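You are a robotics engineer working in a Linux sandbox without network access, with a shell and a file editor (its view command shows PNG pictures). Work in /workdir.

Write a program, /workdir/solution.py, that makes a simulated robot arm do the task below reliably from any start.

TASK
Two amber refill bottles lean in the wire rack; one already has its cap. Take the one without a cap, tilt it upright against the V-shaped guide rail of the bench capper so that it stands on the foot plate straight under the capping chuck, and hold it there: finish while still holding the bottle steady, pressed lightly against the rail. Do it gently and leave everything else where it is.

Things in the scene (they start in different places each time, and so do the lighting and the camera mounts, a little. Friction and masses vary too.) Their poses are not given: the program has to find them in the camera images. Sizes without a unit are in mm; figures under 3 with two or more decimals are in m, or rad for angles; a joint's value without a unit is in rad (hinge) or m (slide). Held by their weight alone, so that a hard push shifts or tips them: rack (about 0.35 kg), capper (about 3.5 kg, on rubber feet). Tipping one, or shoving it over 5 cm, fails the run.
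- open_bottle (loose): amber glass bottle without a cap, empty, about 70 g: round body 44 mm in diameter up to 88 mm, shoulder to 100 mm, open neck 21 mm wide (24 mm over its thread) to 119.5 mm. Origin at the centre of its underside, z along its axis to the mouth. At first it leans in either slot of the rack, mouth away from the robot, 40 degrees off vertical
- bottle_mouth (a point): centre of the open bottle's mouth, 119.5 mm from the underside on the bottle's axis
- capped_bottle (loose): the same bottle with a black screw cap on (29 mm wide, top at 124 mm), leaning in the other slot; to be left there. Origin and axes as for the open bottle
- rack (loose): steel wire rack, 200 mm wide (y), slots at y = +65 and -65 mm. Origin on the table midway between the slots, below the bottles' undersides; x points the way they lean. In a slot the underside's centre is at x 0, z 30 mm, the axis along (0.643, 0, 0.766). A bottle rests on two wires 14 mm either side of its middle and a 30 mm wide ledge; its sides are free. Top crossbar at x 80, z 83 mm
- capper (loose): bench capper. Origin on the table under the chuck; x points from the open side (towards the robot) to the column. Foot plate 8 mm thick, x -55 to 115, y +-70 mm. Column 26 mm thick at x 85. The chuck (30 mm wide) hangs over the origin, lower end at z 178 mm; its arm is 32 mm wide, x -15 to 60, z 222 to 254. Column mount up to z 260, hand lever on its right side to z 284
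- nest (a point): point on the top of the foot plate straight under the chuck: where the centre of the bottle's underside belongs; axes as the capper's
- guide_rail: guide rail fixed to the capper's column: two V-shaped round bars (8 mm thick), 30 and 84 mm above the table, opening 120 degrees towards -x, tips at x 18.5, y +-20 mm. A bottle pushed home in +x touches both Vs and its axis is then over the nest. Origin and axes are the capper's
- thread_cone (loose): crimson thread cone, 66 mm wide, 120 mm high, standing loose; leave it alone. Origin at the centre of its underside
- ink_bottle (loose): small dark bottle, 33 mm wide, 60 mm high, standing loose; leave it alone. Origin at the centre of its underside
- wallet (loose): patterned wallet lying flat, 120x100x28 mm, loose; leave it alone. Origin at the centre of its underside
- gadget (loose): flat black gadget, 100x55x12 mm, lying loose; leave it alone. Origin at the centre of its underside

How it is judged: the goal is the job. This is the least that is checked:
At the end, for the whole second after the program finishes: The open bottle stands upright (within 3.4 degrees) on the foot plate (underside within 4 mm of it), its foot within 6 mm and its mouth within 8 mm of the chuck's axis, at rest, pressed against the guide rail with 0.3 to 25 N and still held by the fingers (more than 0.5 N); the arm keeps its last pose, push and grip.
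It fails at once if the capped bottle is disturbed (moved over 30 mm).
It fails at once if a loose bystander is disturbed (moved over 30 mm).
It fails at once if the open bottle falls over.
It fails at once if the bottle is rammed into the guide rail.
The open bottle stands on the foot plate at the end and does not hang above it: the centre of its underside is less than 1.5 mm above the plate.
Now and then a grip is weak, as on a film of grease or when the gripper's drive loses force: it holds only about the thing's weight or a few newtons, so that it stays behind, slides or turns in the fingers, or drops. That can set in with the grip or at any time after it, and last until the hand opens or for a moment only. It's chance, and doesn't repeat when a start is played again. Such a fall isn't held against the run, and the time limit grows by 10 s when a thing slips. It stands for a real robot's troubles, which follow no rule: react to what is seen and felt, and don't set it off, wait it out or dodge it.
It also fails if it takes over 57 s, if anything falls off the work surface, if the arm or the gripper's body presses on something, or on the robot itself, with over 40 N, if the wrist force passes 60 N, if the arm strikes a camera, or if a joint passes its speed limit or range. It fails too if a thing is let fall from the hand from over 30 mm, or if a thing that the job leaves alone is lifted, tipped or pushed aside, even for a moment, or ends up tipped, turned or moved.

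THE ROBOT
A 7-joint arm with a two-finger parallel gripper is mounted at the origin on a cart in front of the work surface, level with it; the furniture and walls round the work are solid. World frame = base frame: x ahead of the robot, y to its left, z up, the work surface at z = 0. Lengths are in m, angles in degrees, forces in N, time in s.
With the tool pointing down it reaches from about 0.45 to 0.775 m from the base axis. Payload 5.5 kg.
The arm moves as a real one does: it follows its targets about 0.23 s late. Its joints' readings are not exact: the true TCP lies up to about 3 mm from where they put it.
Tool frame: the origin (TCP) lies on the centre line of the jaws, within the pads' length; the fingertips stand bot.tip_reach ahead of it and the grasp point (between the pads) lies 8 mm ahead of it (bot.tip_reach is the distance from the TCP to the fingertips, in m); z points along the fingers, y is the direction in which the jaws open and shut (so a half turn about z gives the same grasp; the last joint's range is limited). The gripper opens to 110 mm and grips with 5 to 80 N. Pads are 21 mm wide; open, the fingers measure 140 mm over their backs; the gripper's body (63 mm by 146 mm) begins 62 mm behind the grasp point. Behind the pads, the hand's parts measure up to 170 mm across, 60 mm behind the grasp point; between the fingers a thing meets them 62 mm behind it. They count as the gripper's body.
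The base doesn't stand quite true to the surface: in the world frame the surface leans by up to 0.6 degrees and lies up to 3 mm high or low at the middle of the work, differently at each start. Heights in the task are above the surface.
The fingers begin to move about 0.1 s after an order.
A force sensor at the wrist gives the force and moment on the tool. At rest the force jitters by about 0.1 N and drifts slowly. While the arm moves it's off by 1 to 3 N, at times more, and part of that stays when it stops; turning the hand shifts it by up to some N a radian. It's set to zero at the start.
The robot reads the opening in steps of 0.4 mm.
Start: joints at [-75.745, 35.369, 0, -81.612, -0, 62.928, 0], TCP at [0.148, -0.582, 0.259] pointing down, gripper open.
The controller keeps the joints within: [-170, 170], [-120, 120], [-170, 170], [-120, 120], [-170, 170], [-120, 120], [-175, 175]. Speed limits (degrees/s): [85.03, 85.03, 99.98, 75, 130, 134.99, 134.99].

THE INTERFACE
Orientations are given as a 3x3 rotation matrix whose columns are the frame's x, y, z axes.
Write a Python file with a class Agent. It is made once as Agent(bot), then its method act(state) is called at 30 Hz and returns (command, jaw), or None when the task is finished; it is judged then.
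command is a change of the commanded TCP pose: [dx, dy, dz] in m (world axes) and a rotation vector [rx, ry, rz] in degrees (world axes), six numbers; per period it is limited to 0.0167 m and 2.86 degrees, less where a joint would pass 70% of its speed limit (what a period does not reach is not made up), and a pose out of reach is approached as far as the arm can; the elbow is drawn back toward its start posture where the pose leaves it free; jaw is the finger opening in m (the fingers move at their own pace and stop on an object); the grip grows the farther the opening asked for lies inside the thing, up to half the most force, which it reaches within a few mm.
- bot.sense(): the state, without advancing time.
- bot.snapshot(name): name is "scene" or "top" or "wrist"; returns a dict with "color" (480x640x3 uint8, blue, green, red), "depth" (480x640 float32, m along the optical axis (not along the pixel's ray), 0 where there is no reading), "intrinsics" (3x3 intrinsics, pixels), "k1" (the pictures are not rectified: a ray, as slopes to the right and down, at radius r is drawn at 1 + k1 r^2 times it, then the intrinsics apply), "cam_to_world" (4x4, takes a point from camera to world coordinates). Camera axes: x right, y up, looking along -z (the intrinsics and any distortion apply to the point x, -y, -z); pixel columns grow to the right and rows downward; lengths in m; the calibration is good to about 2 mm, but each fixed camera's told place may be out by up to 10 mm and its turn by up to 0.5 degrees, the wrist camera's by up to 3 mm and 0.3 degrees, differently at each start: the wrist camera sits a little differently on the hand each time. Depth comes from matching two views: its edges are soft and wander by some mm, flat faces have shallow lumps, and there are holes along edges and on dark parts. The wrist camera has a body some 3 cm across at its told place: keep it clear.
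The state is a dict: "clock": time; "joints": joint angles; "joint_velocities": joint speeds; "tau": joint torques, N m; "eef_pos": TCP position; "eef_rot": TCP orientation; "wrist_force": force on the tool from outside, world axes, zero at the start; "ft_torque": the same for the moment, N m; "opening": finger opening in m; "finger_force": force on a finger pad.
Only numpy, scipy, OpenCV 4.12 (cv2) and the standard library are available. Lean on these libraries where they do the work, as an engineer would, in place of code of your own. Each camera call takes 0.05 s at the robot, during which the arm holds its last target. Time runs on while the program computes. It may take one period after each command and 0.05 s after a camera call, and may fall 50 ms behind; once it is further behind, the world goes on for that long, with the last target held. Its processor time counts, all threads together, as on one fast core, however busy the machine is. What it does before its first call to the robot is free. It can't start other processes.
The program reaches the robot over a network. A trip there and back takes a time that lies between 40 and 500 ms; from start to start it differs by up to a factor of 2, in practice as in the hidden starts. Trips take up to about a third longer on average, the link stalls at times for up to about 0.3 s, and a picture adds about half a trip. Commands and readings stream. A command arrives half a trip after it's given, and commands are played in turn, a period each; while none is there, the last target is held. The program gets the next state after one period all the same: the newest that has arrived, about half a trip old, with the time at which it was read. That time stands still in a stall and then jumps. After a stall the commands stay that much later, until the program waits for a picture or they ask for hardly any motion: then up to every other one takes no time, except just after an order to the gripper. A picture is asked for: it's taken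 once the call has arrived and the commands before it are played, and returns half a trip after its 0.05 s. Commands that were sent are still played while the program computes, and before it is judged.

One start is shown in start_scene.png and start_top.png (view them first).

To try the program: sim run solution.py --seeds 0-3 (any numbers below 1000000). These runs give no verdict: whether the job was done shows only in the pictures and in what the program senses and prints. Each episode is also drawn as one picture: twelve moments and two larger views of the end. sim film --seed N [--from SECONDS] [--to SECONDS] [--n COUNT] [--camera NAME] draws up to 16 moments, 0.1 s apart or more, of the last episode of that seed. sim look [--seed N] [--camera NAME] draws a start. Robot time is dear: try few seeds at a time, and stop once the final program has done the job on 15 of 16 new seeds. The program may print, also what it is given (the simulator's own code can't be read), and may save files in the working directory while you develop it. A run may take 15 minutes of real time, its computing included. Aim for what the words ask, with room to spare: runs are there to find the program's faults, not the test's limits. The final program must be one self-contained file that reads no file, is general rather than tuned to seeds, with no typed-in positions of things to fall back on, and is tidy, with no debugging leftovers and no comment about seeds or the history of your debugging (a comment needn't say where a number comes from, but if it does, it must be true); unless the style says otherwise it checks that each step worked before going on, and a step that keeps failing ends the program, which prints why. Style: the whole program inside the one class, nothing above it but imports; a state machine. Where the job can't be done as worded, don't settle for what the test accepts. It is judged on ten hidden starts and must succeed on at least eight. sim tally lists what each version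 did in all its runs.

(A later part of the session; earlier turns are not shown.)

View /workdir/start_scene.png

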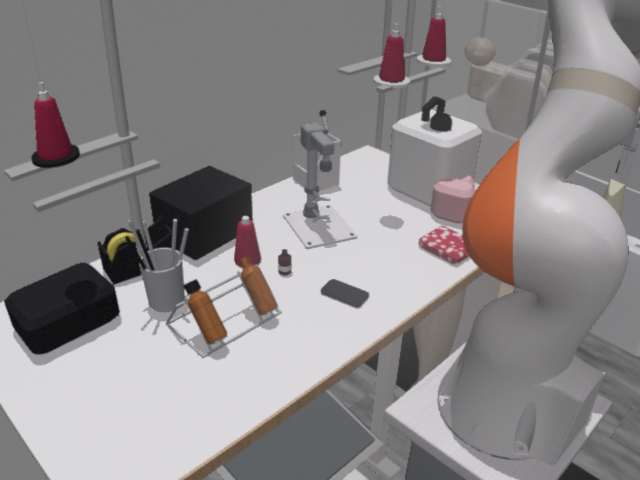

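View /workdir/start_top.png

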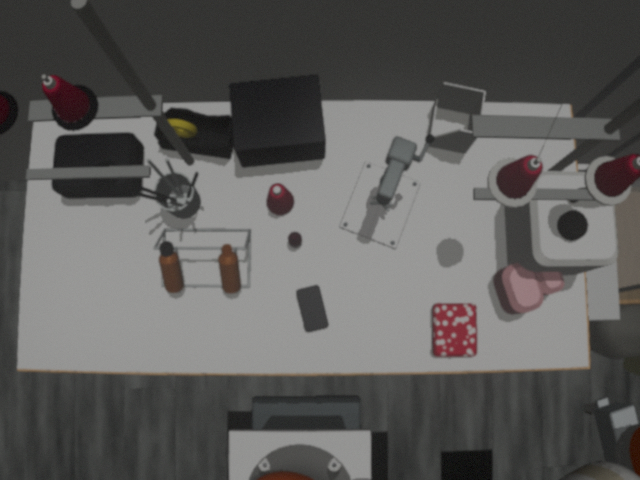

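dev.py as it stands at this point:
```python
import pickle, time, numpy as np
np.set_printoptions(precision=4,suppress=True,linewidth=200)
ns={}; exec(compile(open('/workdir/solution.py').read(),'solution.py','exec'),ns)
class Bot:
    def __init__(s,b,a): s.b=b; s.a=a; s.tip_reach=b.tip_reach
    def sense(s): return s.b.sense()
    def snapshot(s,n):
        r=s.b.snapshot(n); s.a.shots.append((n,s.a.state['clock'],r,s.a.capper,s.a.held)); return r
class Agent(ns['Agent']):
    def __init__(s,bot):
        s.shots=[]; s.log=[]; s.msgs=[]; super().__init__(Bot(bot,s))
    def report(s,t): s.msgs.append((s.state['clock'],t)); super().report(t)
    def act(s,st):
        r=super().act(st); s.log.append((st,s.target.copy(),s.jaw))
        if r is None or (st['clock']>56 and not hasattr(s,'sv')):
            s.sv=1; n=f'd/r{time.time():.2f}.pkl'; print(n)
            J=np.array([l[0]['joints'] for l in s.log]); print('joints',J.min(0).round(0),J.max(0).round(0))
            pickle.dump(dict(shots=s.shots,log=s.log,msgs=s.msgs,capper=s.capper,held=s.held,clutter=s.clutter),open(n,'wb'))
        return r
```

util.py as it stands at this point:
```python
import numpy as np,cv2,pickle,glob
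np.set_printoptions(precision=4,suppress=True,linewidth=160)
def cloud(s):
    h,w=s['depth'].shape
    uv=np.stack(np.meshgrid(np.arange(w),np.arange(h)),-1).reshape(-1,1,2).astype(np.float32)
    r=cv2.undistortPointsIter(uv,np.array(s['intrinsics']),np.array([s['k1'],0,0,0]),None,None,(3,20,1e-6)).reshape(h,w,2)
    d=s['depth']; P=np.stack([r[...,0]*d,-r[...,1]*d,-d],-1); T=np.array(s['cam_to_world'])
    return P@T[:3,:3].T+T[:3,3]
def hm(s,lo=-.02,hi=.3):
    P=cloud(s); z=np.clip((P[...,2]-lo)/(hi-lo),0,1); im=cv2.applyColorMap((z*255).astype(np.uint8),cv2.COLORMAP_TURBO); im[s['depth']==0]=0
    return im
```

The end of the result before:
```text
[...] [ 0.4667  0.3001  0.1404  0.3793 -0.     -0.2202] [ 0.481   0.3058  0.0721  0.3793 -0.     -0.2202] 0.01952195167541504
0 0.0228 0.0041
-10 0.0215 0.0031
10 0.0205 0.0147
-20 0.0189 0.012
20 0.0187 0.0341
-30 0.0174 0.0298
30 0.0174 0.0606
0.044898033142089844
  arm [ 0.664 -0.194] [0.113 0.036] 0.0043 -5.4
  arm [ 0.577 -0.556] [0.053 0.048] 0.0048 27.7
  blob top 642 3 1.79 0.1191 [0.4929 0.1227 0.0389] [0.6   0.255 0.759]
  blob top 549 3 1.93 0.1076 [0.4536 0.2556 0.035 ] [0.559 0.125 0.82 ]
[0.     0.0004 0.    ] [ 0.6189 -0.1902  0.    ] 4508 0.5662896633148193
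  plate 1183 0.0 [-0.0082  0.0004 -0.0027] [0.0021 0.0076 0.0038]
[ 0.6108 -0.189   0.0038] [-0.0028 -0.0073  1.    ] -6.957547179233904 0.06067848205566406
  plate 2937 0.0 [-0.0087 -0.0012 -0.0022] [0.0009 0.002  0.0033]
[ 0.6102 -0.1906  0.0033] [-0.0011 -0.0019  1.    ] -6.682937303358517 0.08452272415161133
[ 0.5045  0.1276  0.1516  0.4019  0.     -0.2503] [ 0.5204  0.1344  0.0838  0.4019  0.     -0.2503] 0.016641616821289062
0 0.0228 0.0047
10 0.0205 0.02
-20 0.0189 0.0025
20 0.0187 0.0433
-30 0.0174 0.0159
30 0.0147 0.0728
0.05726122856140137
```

```bash
cd /workdir; sim run dev.py --seeds 0-1
```

```text
seed 0: ran (29.69 s, 0.07 s of it while the program computed)
  peaks (forces smoothed over 0.04 s; joint_speed as a share of its limit): {'wrist_N': 23.99, 'joint_speed': 0.68}
  printed:
      0.0 s  survey
      arm [ 0.665 -0.194] [0.112 0.038] 0.0045 -6.4
      arm [ 0.573 -0.554] [0.052 0.047] 0.0045 -126.0
      blob top 630 3 1.84 0.1179 [0.4919 0.1295 0.0411] [0.639 0.175 0.749]
      blob top 528 3 2.04 0.1048 [0.455  0.2534 0.0357] [0.561 0.147 0.815]
      0.5 s  view_capper
    LAG [ 0.0012 -0.0143 -0.0001 -0.0054  0.0017 -0.0001]
      plate 2125 0.0 [-0.0091 -0.0014 -0.0006] [0.0007 0.0043 0.0032]
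      4.4 s  approach
    LAG [ 0.0012 -0.0143 -0.0001 -0.0055  0.0013 -0.0001]
      blob wrist 12931 2 0.68 0.1196 [0.4867 0.1246 0.0339] [0.604 0.197 0.772]
      blob wrist 9437 1 0.57 0.0874 [0.5023 0.2669 0.1075] [-0.605 -0.206 -0.769]
      7.9 s  grasp
    LAG [ 0.0013 -0.0142 -0.     -0.0054  0.0016 -0.0003]
     12.3 s  lift
    LAG [ 0.0012 -0.0143 -0.0001 -0.0055  0.0016  0.    ]
      blob wrist 31302 4 0.79 0.1199 [0.4843 0.1086 0.0545] [0.6   0.21  0.772]
      blob wrist 5517 1 0.44 0.0796 [0.4337 0.2344 0.0178] [0.592 0.2   0.781]
     14.7 s  carry
    0 0.0228 0.0057
    10 0.0205 0.0217
    -20 0.0195 0.002
    20 0.0186 0.0455
    -30 0.0175 0.0147
    30 0.0136 0.0754
    LAG [ 0.0012 -0.0143 -0.0001 -0.0032  0.0047  0.0002]
     19.6 s  align
      blob wrist 31303 4 0.82 0.1199 [ 0.5892 -0.2005  0.0231] [-0.    -0.021  1.   ]
    moved 0.0008151613404200567
      plate 1164 0.0 [ 0.0007 -0.0021 -0.0005] [-0.003  -0.0092 -0.0025]
    (array([ 0.61  , -0.1897,  0.0032]), array([[ 0.9932,  0.1166, -0.0012],
           [-0.1166,  0.9932, -0.0042],
           [ 0.0007,  0.0043,  1.    ]])) (array([ 0.6104, -0.1918,  0.0007]), array([[ 0.9925,  0.1218,  0.0028],
           [-0.1219,  0.9925,  0.0046],
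           [-0.0023, -0.0049,  1.    ]])) (array([0.0384, 0.    , 0.0349]), array([-0.8206,  0.007 , -0.5715]))
      blob wrist 31234 4 0.86 0.1199 [ 0.6052 -0.2046  0.0128] [-0.001  0.002  1.   ]
      plate 1287 0.0 [ 0.002  -0.0014  0.0013] [ 0.0001 -0.0002  0.0001]
    moved 0.0005377372411884978 (array([ 0.6123, -0.1934,  0.0008]), array([[ 0.994 ,  0.1091,  0.0028],
           [-0.1091,  0.994 ,  0.0048],
           [-0.0023, -0.005 ,  1.    ]])) (array([ 0.0383, -0.0003,  0.0351]), array([-0.8173,  0.0122, -0.5761]))
     20.8 s  land
      blob wrist 31233 4 0.87 0.1199 [ 0.6093 -0.2057  0.0089] [-0.003  0.007  1.   ]
      plate 1409 0.0 [ 0.0088 -0.0026  0.0025] [ 0.0001 -0.0001  0.0001]
    moved 0.0001798539425751751 (array([ 0.6188, -0.1955,  0.0008]), array([[ 0.9953,  0.0971,  0.0027],
           [-0.0971,  0.9953,  0.0046],
           [-0.0023, -0.0049,  1.    ]])) (array([ 0.0383, -0.0005,  0.0352]), array([-0.816 ,  0.0138, -0.5779]))
     28.1 s  done: the bottle is held upright against the rail
    d/r1799216489.70.pkl
    joints [ -76.   16.   -0. -117.  -19.  -40.  -13.] [  5.  57.  20. -82.   0.  63.  14.]
seed 1: ran (34.81 s, 0.22 s of it while the program computed)
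  peaks (forces smoothed over 0.04 s; joint_speed as a share of its limit): {'wrist_N': 27.44, 'joint_speed': 0.68}
  printed:
      0.0 s  survey
      arm [ 0.653 -0.201] [0.113 0.038] 0.0041 -14.7
      blob top 575 3 1.66 0.1037 [0.4972 0.1765 0.0255] [0.591 0.163 0.79 ]
      blob top 642 3 1.68 0.1182 [0.4526 0.2937 0.0262] [0.621 0.238 0.747]
      0.4 s  view_capper
    LAG [ 0.0012 -0.0143 -0.0001 -0.0054  0.0017 -0.0001]
      plate 2032 0.0 [ 0.0044 -0.0142  0.0036] [-0.0064 -0.0068 -0.0006]
      4.3 s  approach
    LAG [ 0.0012 -0.0143 -0.0001 -0.0055  0.0013 -0.0001]
      blob wrist 15489 2 0.63 0.1196 [0.4613 0.2854 0.0302] [0.613 0.21  0.762]
      blob wrist 13220 2 0.44 0.0986 [0.5039 0.1621 0.0304] [0.612 0.208 0.763]
      8.3 s  grasp
    LAG [ 0.0013 -0.0142  0.     -0.0054  0.0017 -0.0005]
     12.4 s  lift
    LAG [ 0.0012 -0.0143 -0.0001 -0.0055  0.0014 -0.    ]
      blob wrist 31075 4 0.93 0.1199 [0.4579 0.269  0.052 ] [0.604 0.212 0.769]
      blob wrist 18187 3 0.44 0.098 [0.505  0.1602 0.031 ] [0.611 0.212 0.763]
     14.9 s  carry
    0 0.0194 0.0072
    -10 0.0184 0.0061
    10 0.0171 0.0178
    -20 0.0158 0.0145
    20 0.0152 0.0369
    -30 0.014 0.0317
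    30 0.014 0.063
    LAG [ 0.0012 -0.0143 -0.0001 -0.0033  0.0046  0.0001]
     20.7 s  align
      blob wrist 31108 4 0.83 0.1199 [ 0.5877 -0.2126  0.0194] [ 0.007 -0.002  1.   ]
    moved 0.0002550872540622622
      plate 1212 0.0 [ 0.0033 -0.0022 -0.0001] [-0.0024 -0.0081 -0.0017]
    (array([ 0.6078, -0.2036, -0.0006]), array([[ 0.9758,  0.2187,  0.0079],
           [-0.2187,  0.9758,  0.0049],
           [-0.0066, -0.0066,  1.    ]])) (array([ 0.6105, -0.2065, -0.0022]), array([[ 0.9755,  0.2198,  0.0121],
           [-0.2199,  0.9754,  0.0124],
           [-0.009 , -0.0147,  0.9999]])) (array([ 0.039 , -0.0005,  0.0336]), array([-0.8135,  0.0075, -0.5815]))
      blob wrist 30257 4 0.96 0.12 [ 0.6029 -0.2166  0.0098] [ 0.003 -0.003  1.   ]
      plate 1314 0.0 [ 0.0018 -0.0013  0.0009] [-0.     -0.0003  0.0001]
    moved 0.0016582049805000964 (array([ 0.612 , -0.2082, -0.0021]), array([[ 0.9775,  0.2106,  0.0121],
           [-0.2108,  0.9775,  0.0127],
           [-0.0092, -0.015 ,  0.9998]])) (array([0.0398, 0.0001, 0.0349]), array([-0.8095, -0.0015, -0.5871]))
     21.8 s  land
      blob wrist 30320 4 0.92 0.12 [ 0.6194 -0.2209  0.0068] [ 0.006 -0.005  1.   ]
      plate 1442 0.0 [ 0.0162 -0.0061  0.0047] [ 0.0009 -0.0002  0.0004]
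    moved 0.00037808233143073097 (array([ 0.625 , -0.2161, -0.0019]), array([[ 0.9847,  0.1737,  0.0112],
           [-0.1738,  0.9847,  0.0127],
           [-0.0088, -0.0145,  0.9999]])) (array([0.04  , 0.0004, 0.0347]), array([-0.8116, -0.0051, -0.5843]))
     33.2 s  done: the bottle is held upright against the rail
    d/r1799216501.55.pkl
    joints [ -76.   16.   -7. -117.  -22.  -41.  -16.] [ 33.  56.  22. -82.  10.  63.  29.]
seed 0 drawn, picture: /workdir/pics/film_10_0.png
seed 1 drawn, picture: /workdir/pics/film_10_1.png
2 run
```

```bash
cd /workdir; cat > lg.py <<'E'
import sys
from util import *
d=pickle.load(open(sys.argv[1],'rb')); t0,t1,k=float(sys.argv[2]),float(sys.argv[3]),int(sys.argv[4])
A=d['capper'][1]; L=[l for l in d['log'] if t0<=l[0]['clock']<=t1]; s0,g0,_=L[0]
for st,g,j in L[::k]:
    print(f"{st['clock']:.2f}",((g[:3]-g0[:3])@A*1e3).round(2),((st['eef_pos']-s0['eef_pos'])@A*1e3).round(2),(st['wrist_force']@A).round(2),(st['ft_torque']@A).round(3),round(j*1e3,1),round(st['opening']*1e3,1),round(st['finger_force'],1),st['joint_velocities'].round(0) if len(sys.argv)>5 else '')
E
python3 lg.py d/r1799216489.70.pkl 20.7 29 4; python3 lg.py d/r1799216489.70.pkl 0.4 3.3 6 v;python3 lg.py d/r1799216489.70.pkl 11 13.6 3;  python3 lg.py d/r1799216489.70.pkl 14.7 18.5 6 v
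python3 -c "
from util import *
d=pickle.load(open('d/r1799216489.70.pkl','rb'));S=[s[2] for s in d['shots']][2:]
cv2.imwrite('m.png',np.vstack([np.hstack([s['color'] for s in S[i:i+3]]) for i in (0,3)]))"
```

View /workdir/m.png

View /workdir/pics/film_10_0.png

```text
20.70 [0. 0. 0.] [0. 0. 0.] [ 0.08  0.01 -2.15] [-0.017  1.384  0.007] 34.0 43.3 39.8 
20.83 [ 0.44 -0.03 -0.25] [ 4.1  -0.21 -2.57] [-15.91   3.9    2.27] [0.417 2.46  0.726] 34.0 43.3 39.8 
21.22 [ 0.44 -0.03 -0.25] [ 9.82 -0.36 -6.53] [-13.05   3.47   1.3 ] [0.37  2.372 0.618] 34.0 43.3 39.8 
21.34 [ 0.44 -0.03 -0.25] [10.08 -0.38 -6.7 ] [-13.71   3.62   1.1 ] [0.369 2.38  0.625] 34.0 43.3 39.8 
21.48 [ 0.44 -0.03 -0.32] [10.19 -0.38 -6.75] [-13.7    3.92   1.1 ] [0.388 2.375 0.645] 34.0 43.3 39.8 
21.62 [ 0.44 -0.03 -0.58] [10.21 -0.37 -6.77] [-13.69   4.12   1.  ] [0.396 2.381 0.652] 34.0 43.3 39.8 
21.75 [ 0.44 -0.03 -0.85] [10.22 -0.37 -6.8 ] [-13.87   4.54   0.97] [0.4   2.376 0.67 ] 34.0 43.3 39.8 
21.88 [ 0.44 -0.03 -1.12] [10.22 -0.43 -6.94] [-13.86   3.69   1.39] [0.355 2.408 0.598] 34.0 43.3 39.8 
22.02 [ 0.44 -0.03 -1.38] [10.22 -0.38 -7.16] [-13.59   4.08   1.08] [0.383 2.371 0.661] 34.0 43.3 39.8 
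22.15 [ 0.44 -0.03 -1.65] [10.24 -0.36 -7.4 ] [-13.85   4.37   0.89] [0.413 2.358 0.703] 34.0 43.3 39.8 
22.27 [ 0.44 -0.02 -1.92] [10.24 -0.34 -7.65] [-13.84   4.24   1.06] [0.419 2.366 0.701] 34.0 43.3 39.8 
22.41 [ 0.44 -0.02 -2.18] [10.24 -0.33 -7.91] [-13.46   4.51   0.97] [0.426 2.343 0.709] 34.0 43.3 39.8 
22.55 [ 0.44 -0.02 -2.45] [10.24 -0.32 -8.2 ] [-13.67   4.39   0.72] [0.434 2.357 0.731] 34.0 43.3 39.8 
22.68 [ 0.44 -0.02 -2.72] [10.22 -0.38 -8.47] [-13.61   4.     0.95] [0.405 2.38  0.661] 34.0 43.3 39.8 
22.82 [ 0.44 -0.02 -2.98] [10.23 -0.35 -8.74] [-13.3    4.69   0.6 ] [0.405 2.366 0.69 ] 34.0 43.3 39.8 
22.95 [ 0.44 -0.02 -3.12] [10.27 -0.36 -8.93] [-16.3    4.4    4.85] [0.464 2.046 0.686] 34.0 43.3 39.8 
23.08 [ 0.44 -0.02 -3.12] [10.38 -0.39 -9.01] [-16.36   3.94   7.85] [0.476 1.572 0.652] 34.0 43.3 39.8 
23.22 [ 0.44 -0.02 -3.12] [10.51 -0.4  -9.06] [-18.08   4.24  11.39] [0.527 1.212 0.709] 34.0 43.3 39.8 
23.34 [ 0.44 -0.02 -3.12] [10.56 -0.41 -9.08] [-18.43   4.07  12.55] [0.536 1.089 0.692] 34.0 43.3 39.8 
23.48 [ 0.44 -0.02 -3.12] [10.56 -0.42 -9.1 ] [-19.07   4.12  13.37] [0.548 1.045 0.722] 34.0 43.3 39.8 
23.61 [ 0.44 -0.02 -3.12] [10.57 -0.41 -9.1 ] [-19.46   4.22  13.63] [0.543 1.025 0.702] 34.0 43.3 39.8 
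23.75 [ 0.44 -0.02 -3.12] [10.57 -0.42 -9.09] [-19.8    4.22  13.62] [0.56  1.036 0.72 ] 34.0 43.3 39.8 
23.88 [ 0.44 -0.02 -3.12] [10.57 -0.42 -9.1 ] [-19.5    4.24  13.6 ] [0.55  1.019 0.716] 34.0 43.3 39.8 
24.02 [ 0.44 -0.02 -3.12] [10.57 -0.41 -9.1 ] [-19.7    4.28  13.57] [0.555 1.018 0.713] 34.0 43.3 39.8 
24.06 [ 0.44 -0.02 -3.07] [10.57 -0.42 -9.1 ] [-19.5    4.04  13.66] [0.545 1.024 0.71 ] 34.0 43.3 39.8 
24.06 [ 0.44 -0.02 -2.98] [10.57 -0.42 -9.1 ] [-19.5    4.04  13.66] [0.545 1.024 0.71 ] 34.0 43.3 39.8 
24.42 [ 0.44 -0.02 -2.88] [10.57 -0.42 -9.1 ] [-19.52   4.19  13.71] [0.549 1.011 0.709] 34.0 43.3 39.8 
24.55 [ 0.44 -0.02 -2.79] [10.57 -0.42 -9.09] [-18.73   4.01  12.85] [0.543 1.069 0.705] 34.0 43.3 39.8 
24.68 [ 0.44 -0.02 -2.7 ] [10.54 -0.41 -9.05] [-16.87   4.19  10.19] [0.506 1.274 0.687] 34.0 43.3 39.8 
24.82 [ 0.44 -0.02 -2.6 ] [10.51 -0.41 -9.02] [-14.83   3.95   7.1 ] [0.491 1.501 0.651] 34.0 43.3 39.8 
24.95 [ 0.44 -0.02 -2.51] [10.48 -0.4  -8.98] [-12.91   3.85   4.82] [0.463 1.685 0.631] 34.0 43.3 39.8 
25.08 [ 0.44 -0.02 -2.44] [10.45 -0.4  -8.95] [-12.03   4.01   2.83] [0.44  1.835 0.626] 34.0 43.3 39.8 
25.22 [ 0.44 -0.02 -2.44] [10.42 -0.4  -8.91] [-10.76   3.6    1.51] [0.402 2.011 0.617] 34.0 43.3 39.8 
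25.35 [ 0.44 -0.02 -2.44] [10.39 -0.4  -8.88] [-10.28   3.48  -0.1 ] [0.363 2.138 0.606] 34.0 43.3 39.8 
25.48 [ 0.44 -0.02 -2.44] [10.38 -0.39 -8.87] [-9.72  3.68 -0.52] [0.35  2.179 0.597] 34.0 43.3 39.8 
25.62 [ 0.44 -0.02 -2.44] [10.38 -0.4  -8.86] [-9.35  3.51 -0.94] [0.342 2.205 0.583] 34.0 43.3 39.8 
25.75 [ 0.44 -0.02 -2.44] [10.37 -0.4  -8.86] [-9.5   3.39 -0.7 ] [0.362 2.207 0.597] 34.0 43.3 39.8 
25.88 [ 0.44 -0.02 -2.44] [10.37 -0.4  -8.86] [-9.45  3.63 -0.85] [0.348 2.208 0.583] 34.0 43.3 39.8 
26.02 [ 0.44 -0.02 -2.44] [10.38 -0.4  -8.86] [-9.47  3.57 -0.85] [0.349 2.215 0.595] 34.0 43.3 39.8 
26.15 [ 0.64 -0.02 -2.44] [10.37 -0.4  -8.86] [-9.56  3.38 -0.82] [0.356 2.203 0.597] 34.0 43.3 39.8 
26.27 [ 0.91 -0.02 -2.44] [10.37 -0.4  -8.86] [-9.61  3.31 -0.8 ] [0.339 2.213 0.598] 34.0 43.3 39.8 
26.42 [ 1.18 -0.02 -2.44] [10.43 -0.37 -8.87] [-11.02   3.62   0.14] [0.382 2.223 0.631] 34.0 43.3 39.8 
26.55 [ 1.44 -0.02 -2.44] [10.55 -0.4  -8.91] [-15.31   3.18   2.6 ] [0.374 2.244 0.562] 34.0 43.3 39.8 
26.68 [ 1.44 -0.02 -2.44] [10.78 -0.44 -8.91] [-14.84   2.99   2.18] [0.304 2.256 0.471] 34.0 43.3 39.8 
26.82 [ 1.44 -0.02 -2.44] [11.03 -0.48 -8.91] [-14.8    2.23   2.38] [0.265 2.264 0.405] 34.0 43.3 39.8 
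26.92 [ 1.44 -0.02 -2.44] [11.15 -0.49 -8.91] [-14.84   2.27   2.3 ] [0.262 2.284 0.388] 34.0 43.3 39.8 
26.92 [ 1.44 -0.02 -2.44] [11.15 -0.49 -8.91] [-14.84   2.27   2.3 ] [0.262 2.284 0.388] 34.0 43.3 39.8 
27.22 [ 1.44 -0.02 -2.44] [11.25 -0.48 -8.9 ] [-15.18   2.37   2.53] [0.289 2.249 0.429] 34.0 43.3 39.8 
27.35 [ 1.44 -0.02 -2.44] [11.25 -0.47 -8.91] [-15.04   2.21   2.54] [0.28  2.263 0.431] 34.0 43.3 39.8 
27.48 [ 1.44 -0.02 -2.44] [11.25 -0.48 -8.91] [-15.42   2.48   2.81] [0.278 2.26  0.433] 34.0 43.3 39.8 
27.62 [ 1.44 -0.02 -2.44] [11.25 -0.49 -8.91] [-15.36   2.59   2.66] [0.286 2.251 0.428] 34.0 43.3 39.8 
27.75 [ 1.44 -0.02 -2.44] [11.25 -0.48 -8.91] [-15.3    2.36   2.69] [0.284 2.251 0.426] 34.0 43.3 39.8 
27.88 [ 1.44 -0.02 -2.44] [11.25 -0.49 -8.9 ] [-15.3    2.49   2.53] [0.292 2.256 0.42 ] 34.0 43.3 39.8 
28.02 [ 1.44 -0.02 -2.44] [11.25 -0.48 -8.91] [-15.35   2.61   2.55] [0.29  2.263 0.43 ] 34.0 43.3 39.8 
0.51 [0. 0. 0.] [0. 0. 0.] [-0.02  0.04 -0.17] [-0.005  0.001  0.   ] 70.0 110.4 0.0 [ 0. -0.  0. -0. -0.  0. -0.]
0.71 [-1.06  6.89  0.68] [-0.  0. -0.] [-0.07 -0.15 -0.04] [ 0.005 -0.001  0.003] 70.0 110.4 0.0 [ 0.  0. -0.  0. -0.  0. -0.]
0.91 [-9.69 57.4   4.44] [-0.07  0.55  0.04] [ 0.22 -1.08 -0.42] [-0.05  -0.01   0.005] 70.0 72.9 0.0 [ 0. -2.  0. -3.  0. -1.  0.]
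1.11 [-24.11 125.73   5.51] [-2.59 16.48  1.5 ] [ 0.45 -1.42 -0.59] [-0.129 -0.022 -0.01 ] 70.0 70.2 0.0 [  3. -21.   1. -32.  -1. -11.   0.]
1.31 [-31.49 187.98  -0.23] [-10.37  61.54   4.74] [-2.63 -0.21 -0.87] [-0.031  0.003 -0.016] 70.0 69.8 0.0 [  4. -32.   2. -48.  -1. -16.   1.]
1.51 [ 10.71 225.53 -16.91] [-21.92 118.92   4.97] [ 0.29  1.02 -0.33] [-0.007  0.051  0.001] 70.0 69.8 0.0 [  5. -33.   4. -50.  -1. -17.   1.]
1.71 [ 66.41 262.38 -36.76] [-17.09 172.9   -2.97] [-1.71  1.98  0.14] [ 0.067  0.168 -0.002] 70.0 69.8 0.0 [ 17. -10.  12. -27.  -4. -16.   3.]
1.91 [114.79 308.5  -56.61] [ 22.8  211.68 -19.42] [ 0.2  -0.77  0.42] [-0.014  0.044 -0.008] 70.0 69.8 0.0 [ 28.   8.  17.  -6.  -8. -14.   6.]
2.11 [154.37 362.36 -76.47] [ 73.65 250.87 -38.54] [-0.16  0.08  0.54] [-0.029 -0.016 -0.   ] 70.0 69.8 0.0 [ 32.  13.  15.  -2. -10. -14.   8.]
2.31 [185.32 420.86 -96.37] [120.68 297.72 -58.26] [-0.56  1.36  2.36] [-0.036 -0.032 -0.014] 70.0 69.8 0.0 [ 35.  14.  12.  -1. -11. -13.   9.]
2.50 [ 230.84  457.92 -115.3 ] [158.14 349.6  -77.26] [-1.02 -0.65 -0.95] [-0.009 -0.019  0.001] 70.0 69.8 0.0 [ 36.  14.  10.  -1. -13. -13.  10.]
2.71 [ 275.91  470.28 -124.8 ] [194.1  405.5  -98.01] [-1.33  2.73 -1.82] [0.099 0.083 0.01 ] 70.0 69.8 0.0 [ 34.  14.   3.  -1. -17. -34.  14.]
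2.91 [ 281.32  471.86 -125.58] [ 240.07  437.86 -115.84] [ 1.26  0.02 -1.2 ] [0.108 0.171 0.022] 70.0 69.8 0.0 [ 30.  12. -12.  -0. -17. -55.  15.]
3.11 [ 281.32  471.86 -125.58] [ 273.11  452.79 -123.86] [ 1.36  2.13 -0.89] [0.117 0.327 0.007] 70.0 69.8 0.0 [ 13.   4.  -8.  -0.  -4. -23.   4.]
11.01 [0. 0. 0.] [0. 0. 0.] [-0.56  0.75  0.83] [0.061 0.354 0.04 ] 70.0 70.2 0.5 
11.10 [0. 0. 0.] [0.01 0.   0.  ] [-0.53  0.51  1.05] [0.06  0.35  0.039] 70.0 70.2 0.5 
11.21 [0. 0. 0.] [0.   0.01 0.  ] [-0.61  0.77  0.91] [0.069 0.339 0.041] 70.0 70.2 0.5 
11.31 [0. 0. 0.] [0. 0. 0.] [-0.71  0.74  0.8 ] [0.064 0.354 0.04 ] 70.0 70.2 0.5 
11.41 [0. 0. 0.] [0.01 0.   0.  ] [-0.5   0.5   1.07] [0.068 0.344 0.035] 70.0 70.2 0.5 
11.51 [0. 0. 0.] [ 0.01 -0.    0.  ] [-0.58  0.73  0.9 ] [0.08  0.356 0.046] 66.6 70.2 0.5 
11.61 [0. 0. 0.] [0.   0.01 0.  ] [-0.73  0.63  0.92] [0.054 0.357 0.042] 61.4 70.2 0.5 
11.71 [0. 0. 0.] [ 0.01 -0.    0.  ] [-0.69  0.76  1.14] [0.058 0.353 0.04 ] 56.3 70.2 0.5 
11.80 [0. 0. 0.] [-0.01  0.01 -0.01] [-0.66  0.9   0.96] [0.025 0.392 0.046] 51.1 67.1 0.5 
11.91 [0. 0. 0.] [-0.04 -0.   -0.02] [-0.87  0.49  0.87] [0.011 0.402 0.051] 46.0 61.6 0.4 
12.01 [0. 0. 0.] [-0.03  0.   -0.01] [-0.66  0.42  0.39] [0.    0.401 0.043] 40.9 56.5 0.4 
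12.11 [0. 0. 0.] [-0.03 -0.01 -0.01] [-0.6   0.54  0.57] [0.004 0.398 0.063] 35.7 51.5 0.4 
12.21 [0. 0. 0.] [-0.03 -0.04 -0.03] [-0.69 -0.1   0.33] [-0.084  0.357  0.024] 34.0 46.4 0.3 
12.31 [0. 0. 0.] [-0.02 -0.05 -0.01] [-1.17  0.07  1.57] [-0.072  0.385  0.023] 34.0 43.3 39.8 
12.41 [-0.05 -0.03  0.21] [-0.02 -0.05 -0.01] [-1.19  0.19  1.23] [-0.058  0.387  0.021] 34.0 43.3 39.8 
12.51 [-0.43 -0.21  1.65] [-0.02 -0.04 -0.01] [-0.94  0.32  1.23] [-0.069  0.394  0.03 ] 34.0 43.3 39.8 
12.61 [-1.31 -0.63  5.01] [-0.03 -0.03 -0.01] [-0.96  0.19  1.17] [-0.066  0.4    0.03 ] 34.0 43.3 39.8 
12.71 [-2.51 -1.21  9.61] [-0.08 -0.1   0.1 ] [-0.31 -0.36 -1.09] [-0.194  0.392 -0.004] 34.0 43.3 39.8 
12.81 [-3.71 -1.79 14.2 ] [-0.35 -0.24  0.85] [-0.29  0.39 -1.45] [-0.193  0.413  0.008] 34.0 43.3 39.8 
12.91 [-4.58 -2.21 17.56] [-0.88 -0.52  2.88] [-0.39 -0.55 -1.9 ] [-0.198  0.422  0.   ] 34.0 43.3 39.8 
13.01 [-4.96 -2.39 19.  ] [-1.73 -0.91  6.19] [ 0.06 -1.21 -1.22] [-0.204  0.413  0.003] 34.0 43.3 39.8 
13.11 [-5.01 -2.42 19.21] [-2.73 -1.41 10.17] [-0.49  0.32 -1.3 ] [-0.2    0.426 -0.008] 34.0 43.3 39.8 
13.21 [-5.01 -2.42 19.21] [-3.68 -1.87 13.9 ] [-0.34 -0.7  -0.76] [-0.199  0.419 -0.012] 34.0 43.3 39.8 
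13.30 [-5.01 -2.42 19.21] [-4.31 -2.18 16.38] [-0.28 -0.86 -1.65] [-0.223  0.431 -0.018] 34.0 43.3 39.8 
13.41 [-5.01 -2.42 19.21] [-4.75 -2.38 17.99] [-0.88 -0.5  -1.23] [-0.206  0.443 -0.009] 34.0 43.3 39.8 
13.51 [-5.01 -2.42 19.21] [-4.95 -2.44 18.65] [-1.21 -0.13 -1.12] [-0.196  0.444 -0.006] 34.0 43.3 39.8 
13.60 [-5.01 -2.42 19.21] [-5.03 -2.5  18.92] [-1.2  -0.38 -1.24] [-0.206  0.446 -0.006] 34.0 43.3 39.8 
14.71 [0. 0. 0.] [0. 0. 0.] [-0.83 -0.33 -1.29] [-0.186  0.43  -0.007] 34.0 43.3 39.8 [-0.  0.  0.  0. -0.  0.  0.]
15.16 [-2.51 -2.66  1.62] [ 0. -0. -0.] [-0.96 -0.26 -1.38] [-0.203  0.442  0.001] 34.0 43.3 39.8 [ 0. -0. -0.  0. -0. -0. -0.]
15.36 [-21.47 -21.56  13.69] [-0.26 -0.29  0.15] [-0.41 -0.43 -1.85] [-0.183  0.422 -0.009] 34.0 43.3 39.8 [-0. -1. -0. -0.  2.  2. -1.]
15.56 [-48.72 -45.2   30.76] [-6.77 -7.02  4.21] [ 0.41 -0.93 -1.96] [-0.131  0.344  0.008] 34.0 43.3 39.8 [-6. -9.  2. -4.  7. 19. -2.]
15.76 [-72.73 -68.6   46.45] [-25.9  -25.9   16.49] [ 1.82  0.2  -1.88] [-0.103  0.277  0.002] 34.0 43.3 39.8 [ -9. -15.   3.  -6.  10.  32.  -3.]
15.96 [ -72.55 -102.96   50.68] [-51.39 -48.26  32.61] [-0.45  0.89 -1.86] [-0.034  0.189  0.007] 34.0 43.3 39.8 [ -9. -15.   1.  -6.  11.  32.  -3.]
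16.16 [ -65.97 -142.34   50.52] [-68.91 -74.32  45.35] [-1.48  0.34 -0.31] [0.034 0.133 0.002] 34.0 43.3 39.8 [-13.  -8.  -6.  -3.  10.  16.  -5.]
16.36 [ -63.06 -182.19   50.33] [ -69.3  -108.62   49.61] [ 0.65 -1.46 -1.44] [ 0.012  0.05  -0.006] 34.0 43.3 39.8 [-18.  -2.  -9.   0.   8.   4.  -6.]
16.56 [ -62.71 -221.23   49.42] [ -65.08 -146.96   50.31] [-1.33 -2.13 -1.63] [-0.086  0.003 -0.011] 34.0 43.3 39.8 [-18.  -0.  -9.   1.   7.   1.  -6.]
16.76 [ -46.87 -246.04   37.49] [ -63.13 -177.83   50.32] [-1.23  1.36 -0.78] [ 0.049  0.017 -0.008] 34.0 43.3 39.8 [-16.   0.  -7.   1.   6.   0.  -5.]
16.96 [ -15.48 -258.86   17.24] [ -61.38 -212.5    48.95] [-1.39 -1.96 -0.64] [-0.065  0.077 -0.013] 34.0 43.3 39.8 [-16.   3.  -7.   1.   5.  -9.  -6.]
17.16 [  17.69 -271.43   -1.18] [ -48.   -238.83   38.79] [-2.    0.86  1.09] [-0.044  0.162 -0.008] 34.0 43.3 39.8 [-11.  11.  -1.   0.   2. -36.  -9.]
17.36 [  51.94 -284.23  -16.32] [ -20.86 -254.91   20.69] [-1.59 -1.41 -1.58] [-0.002  0.31  -0.007] 34.0 43.3 39.8 [-13.  16.   5.  -0.   1. -51. -13.]
17.56 [  83.17 -296.02  -25.3 ] [  11.36 -268.22    2.  ] [-1.76  2.07 -4.24] [ 0.018  0.53  -0.01 ] 34.0 43.3 39.8 [-20.  20.  14.  -1.  -3. -61. -14.]
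17.76 [ 104.29 -304.61  -26.33] [  45.2  -281.42  -14.27] [-1.63 -0.42 -2.73] [ 0.01   0.767 -0.011] 34.0 43.3 39.8 [-28.  25.  21.  -1. -14. -71. -11.]
17.96 [ 110.49 -307.39  -25.2 ] [  76.64 -293.9   -25.  ] [-2.22  2.42  0.71] [-0.022  1.023 -0.008] 34.0 43.3 39.8 [-27.  28.  18.  -1. -26. -75.  -6.]
18.16 [ 110.59 -307.43  -25.17] [  99.2  -303.01  -27.75] [-0.9  -1.19 -3.33] [-0.021  1.255 -0.001] 34.0 43.3 39.8 [-18.  22.   9.   0. -24. -56.  -2.]
18.36 [ 110.59 -307.43  -25.17] [ 108.18 -306.61  -26.25] [-0.37 -0.58 -0.74] [-0.049  1.365 -0.013] 34.0 43.3 39.8 [ -5.   7.   3.   0.  -8. -18.  -1.]
```

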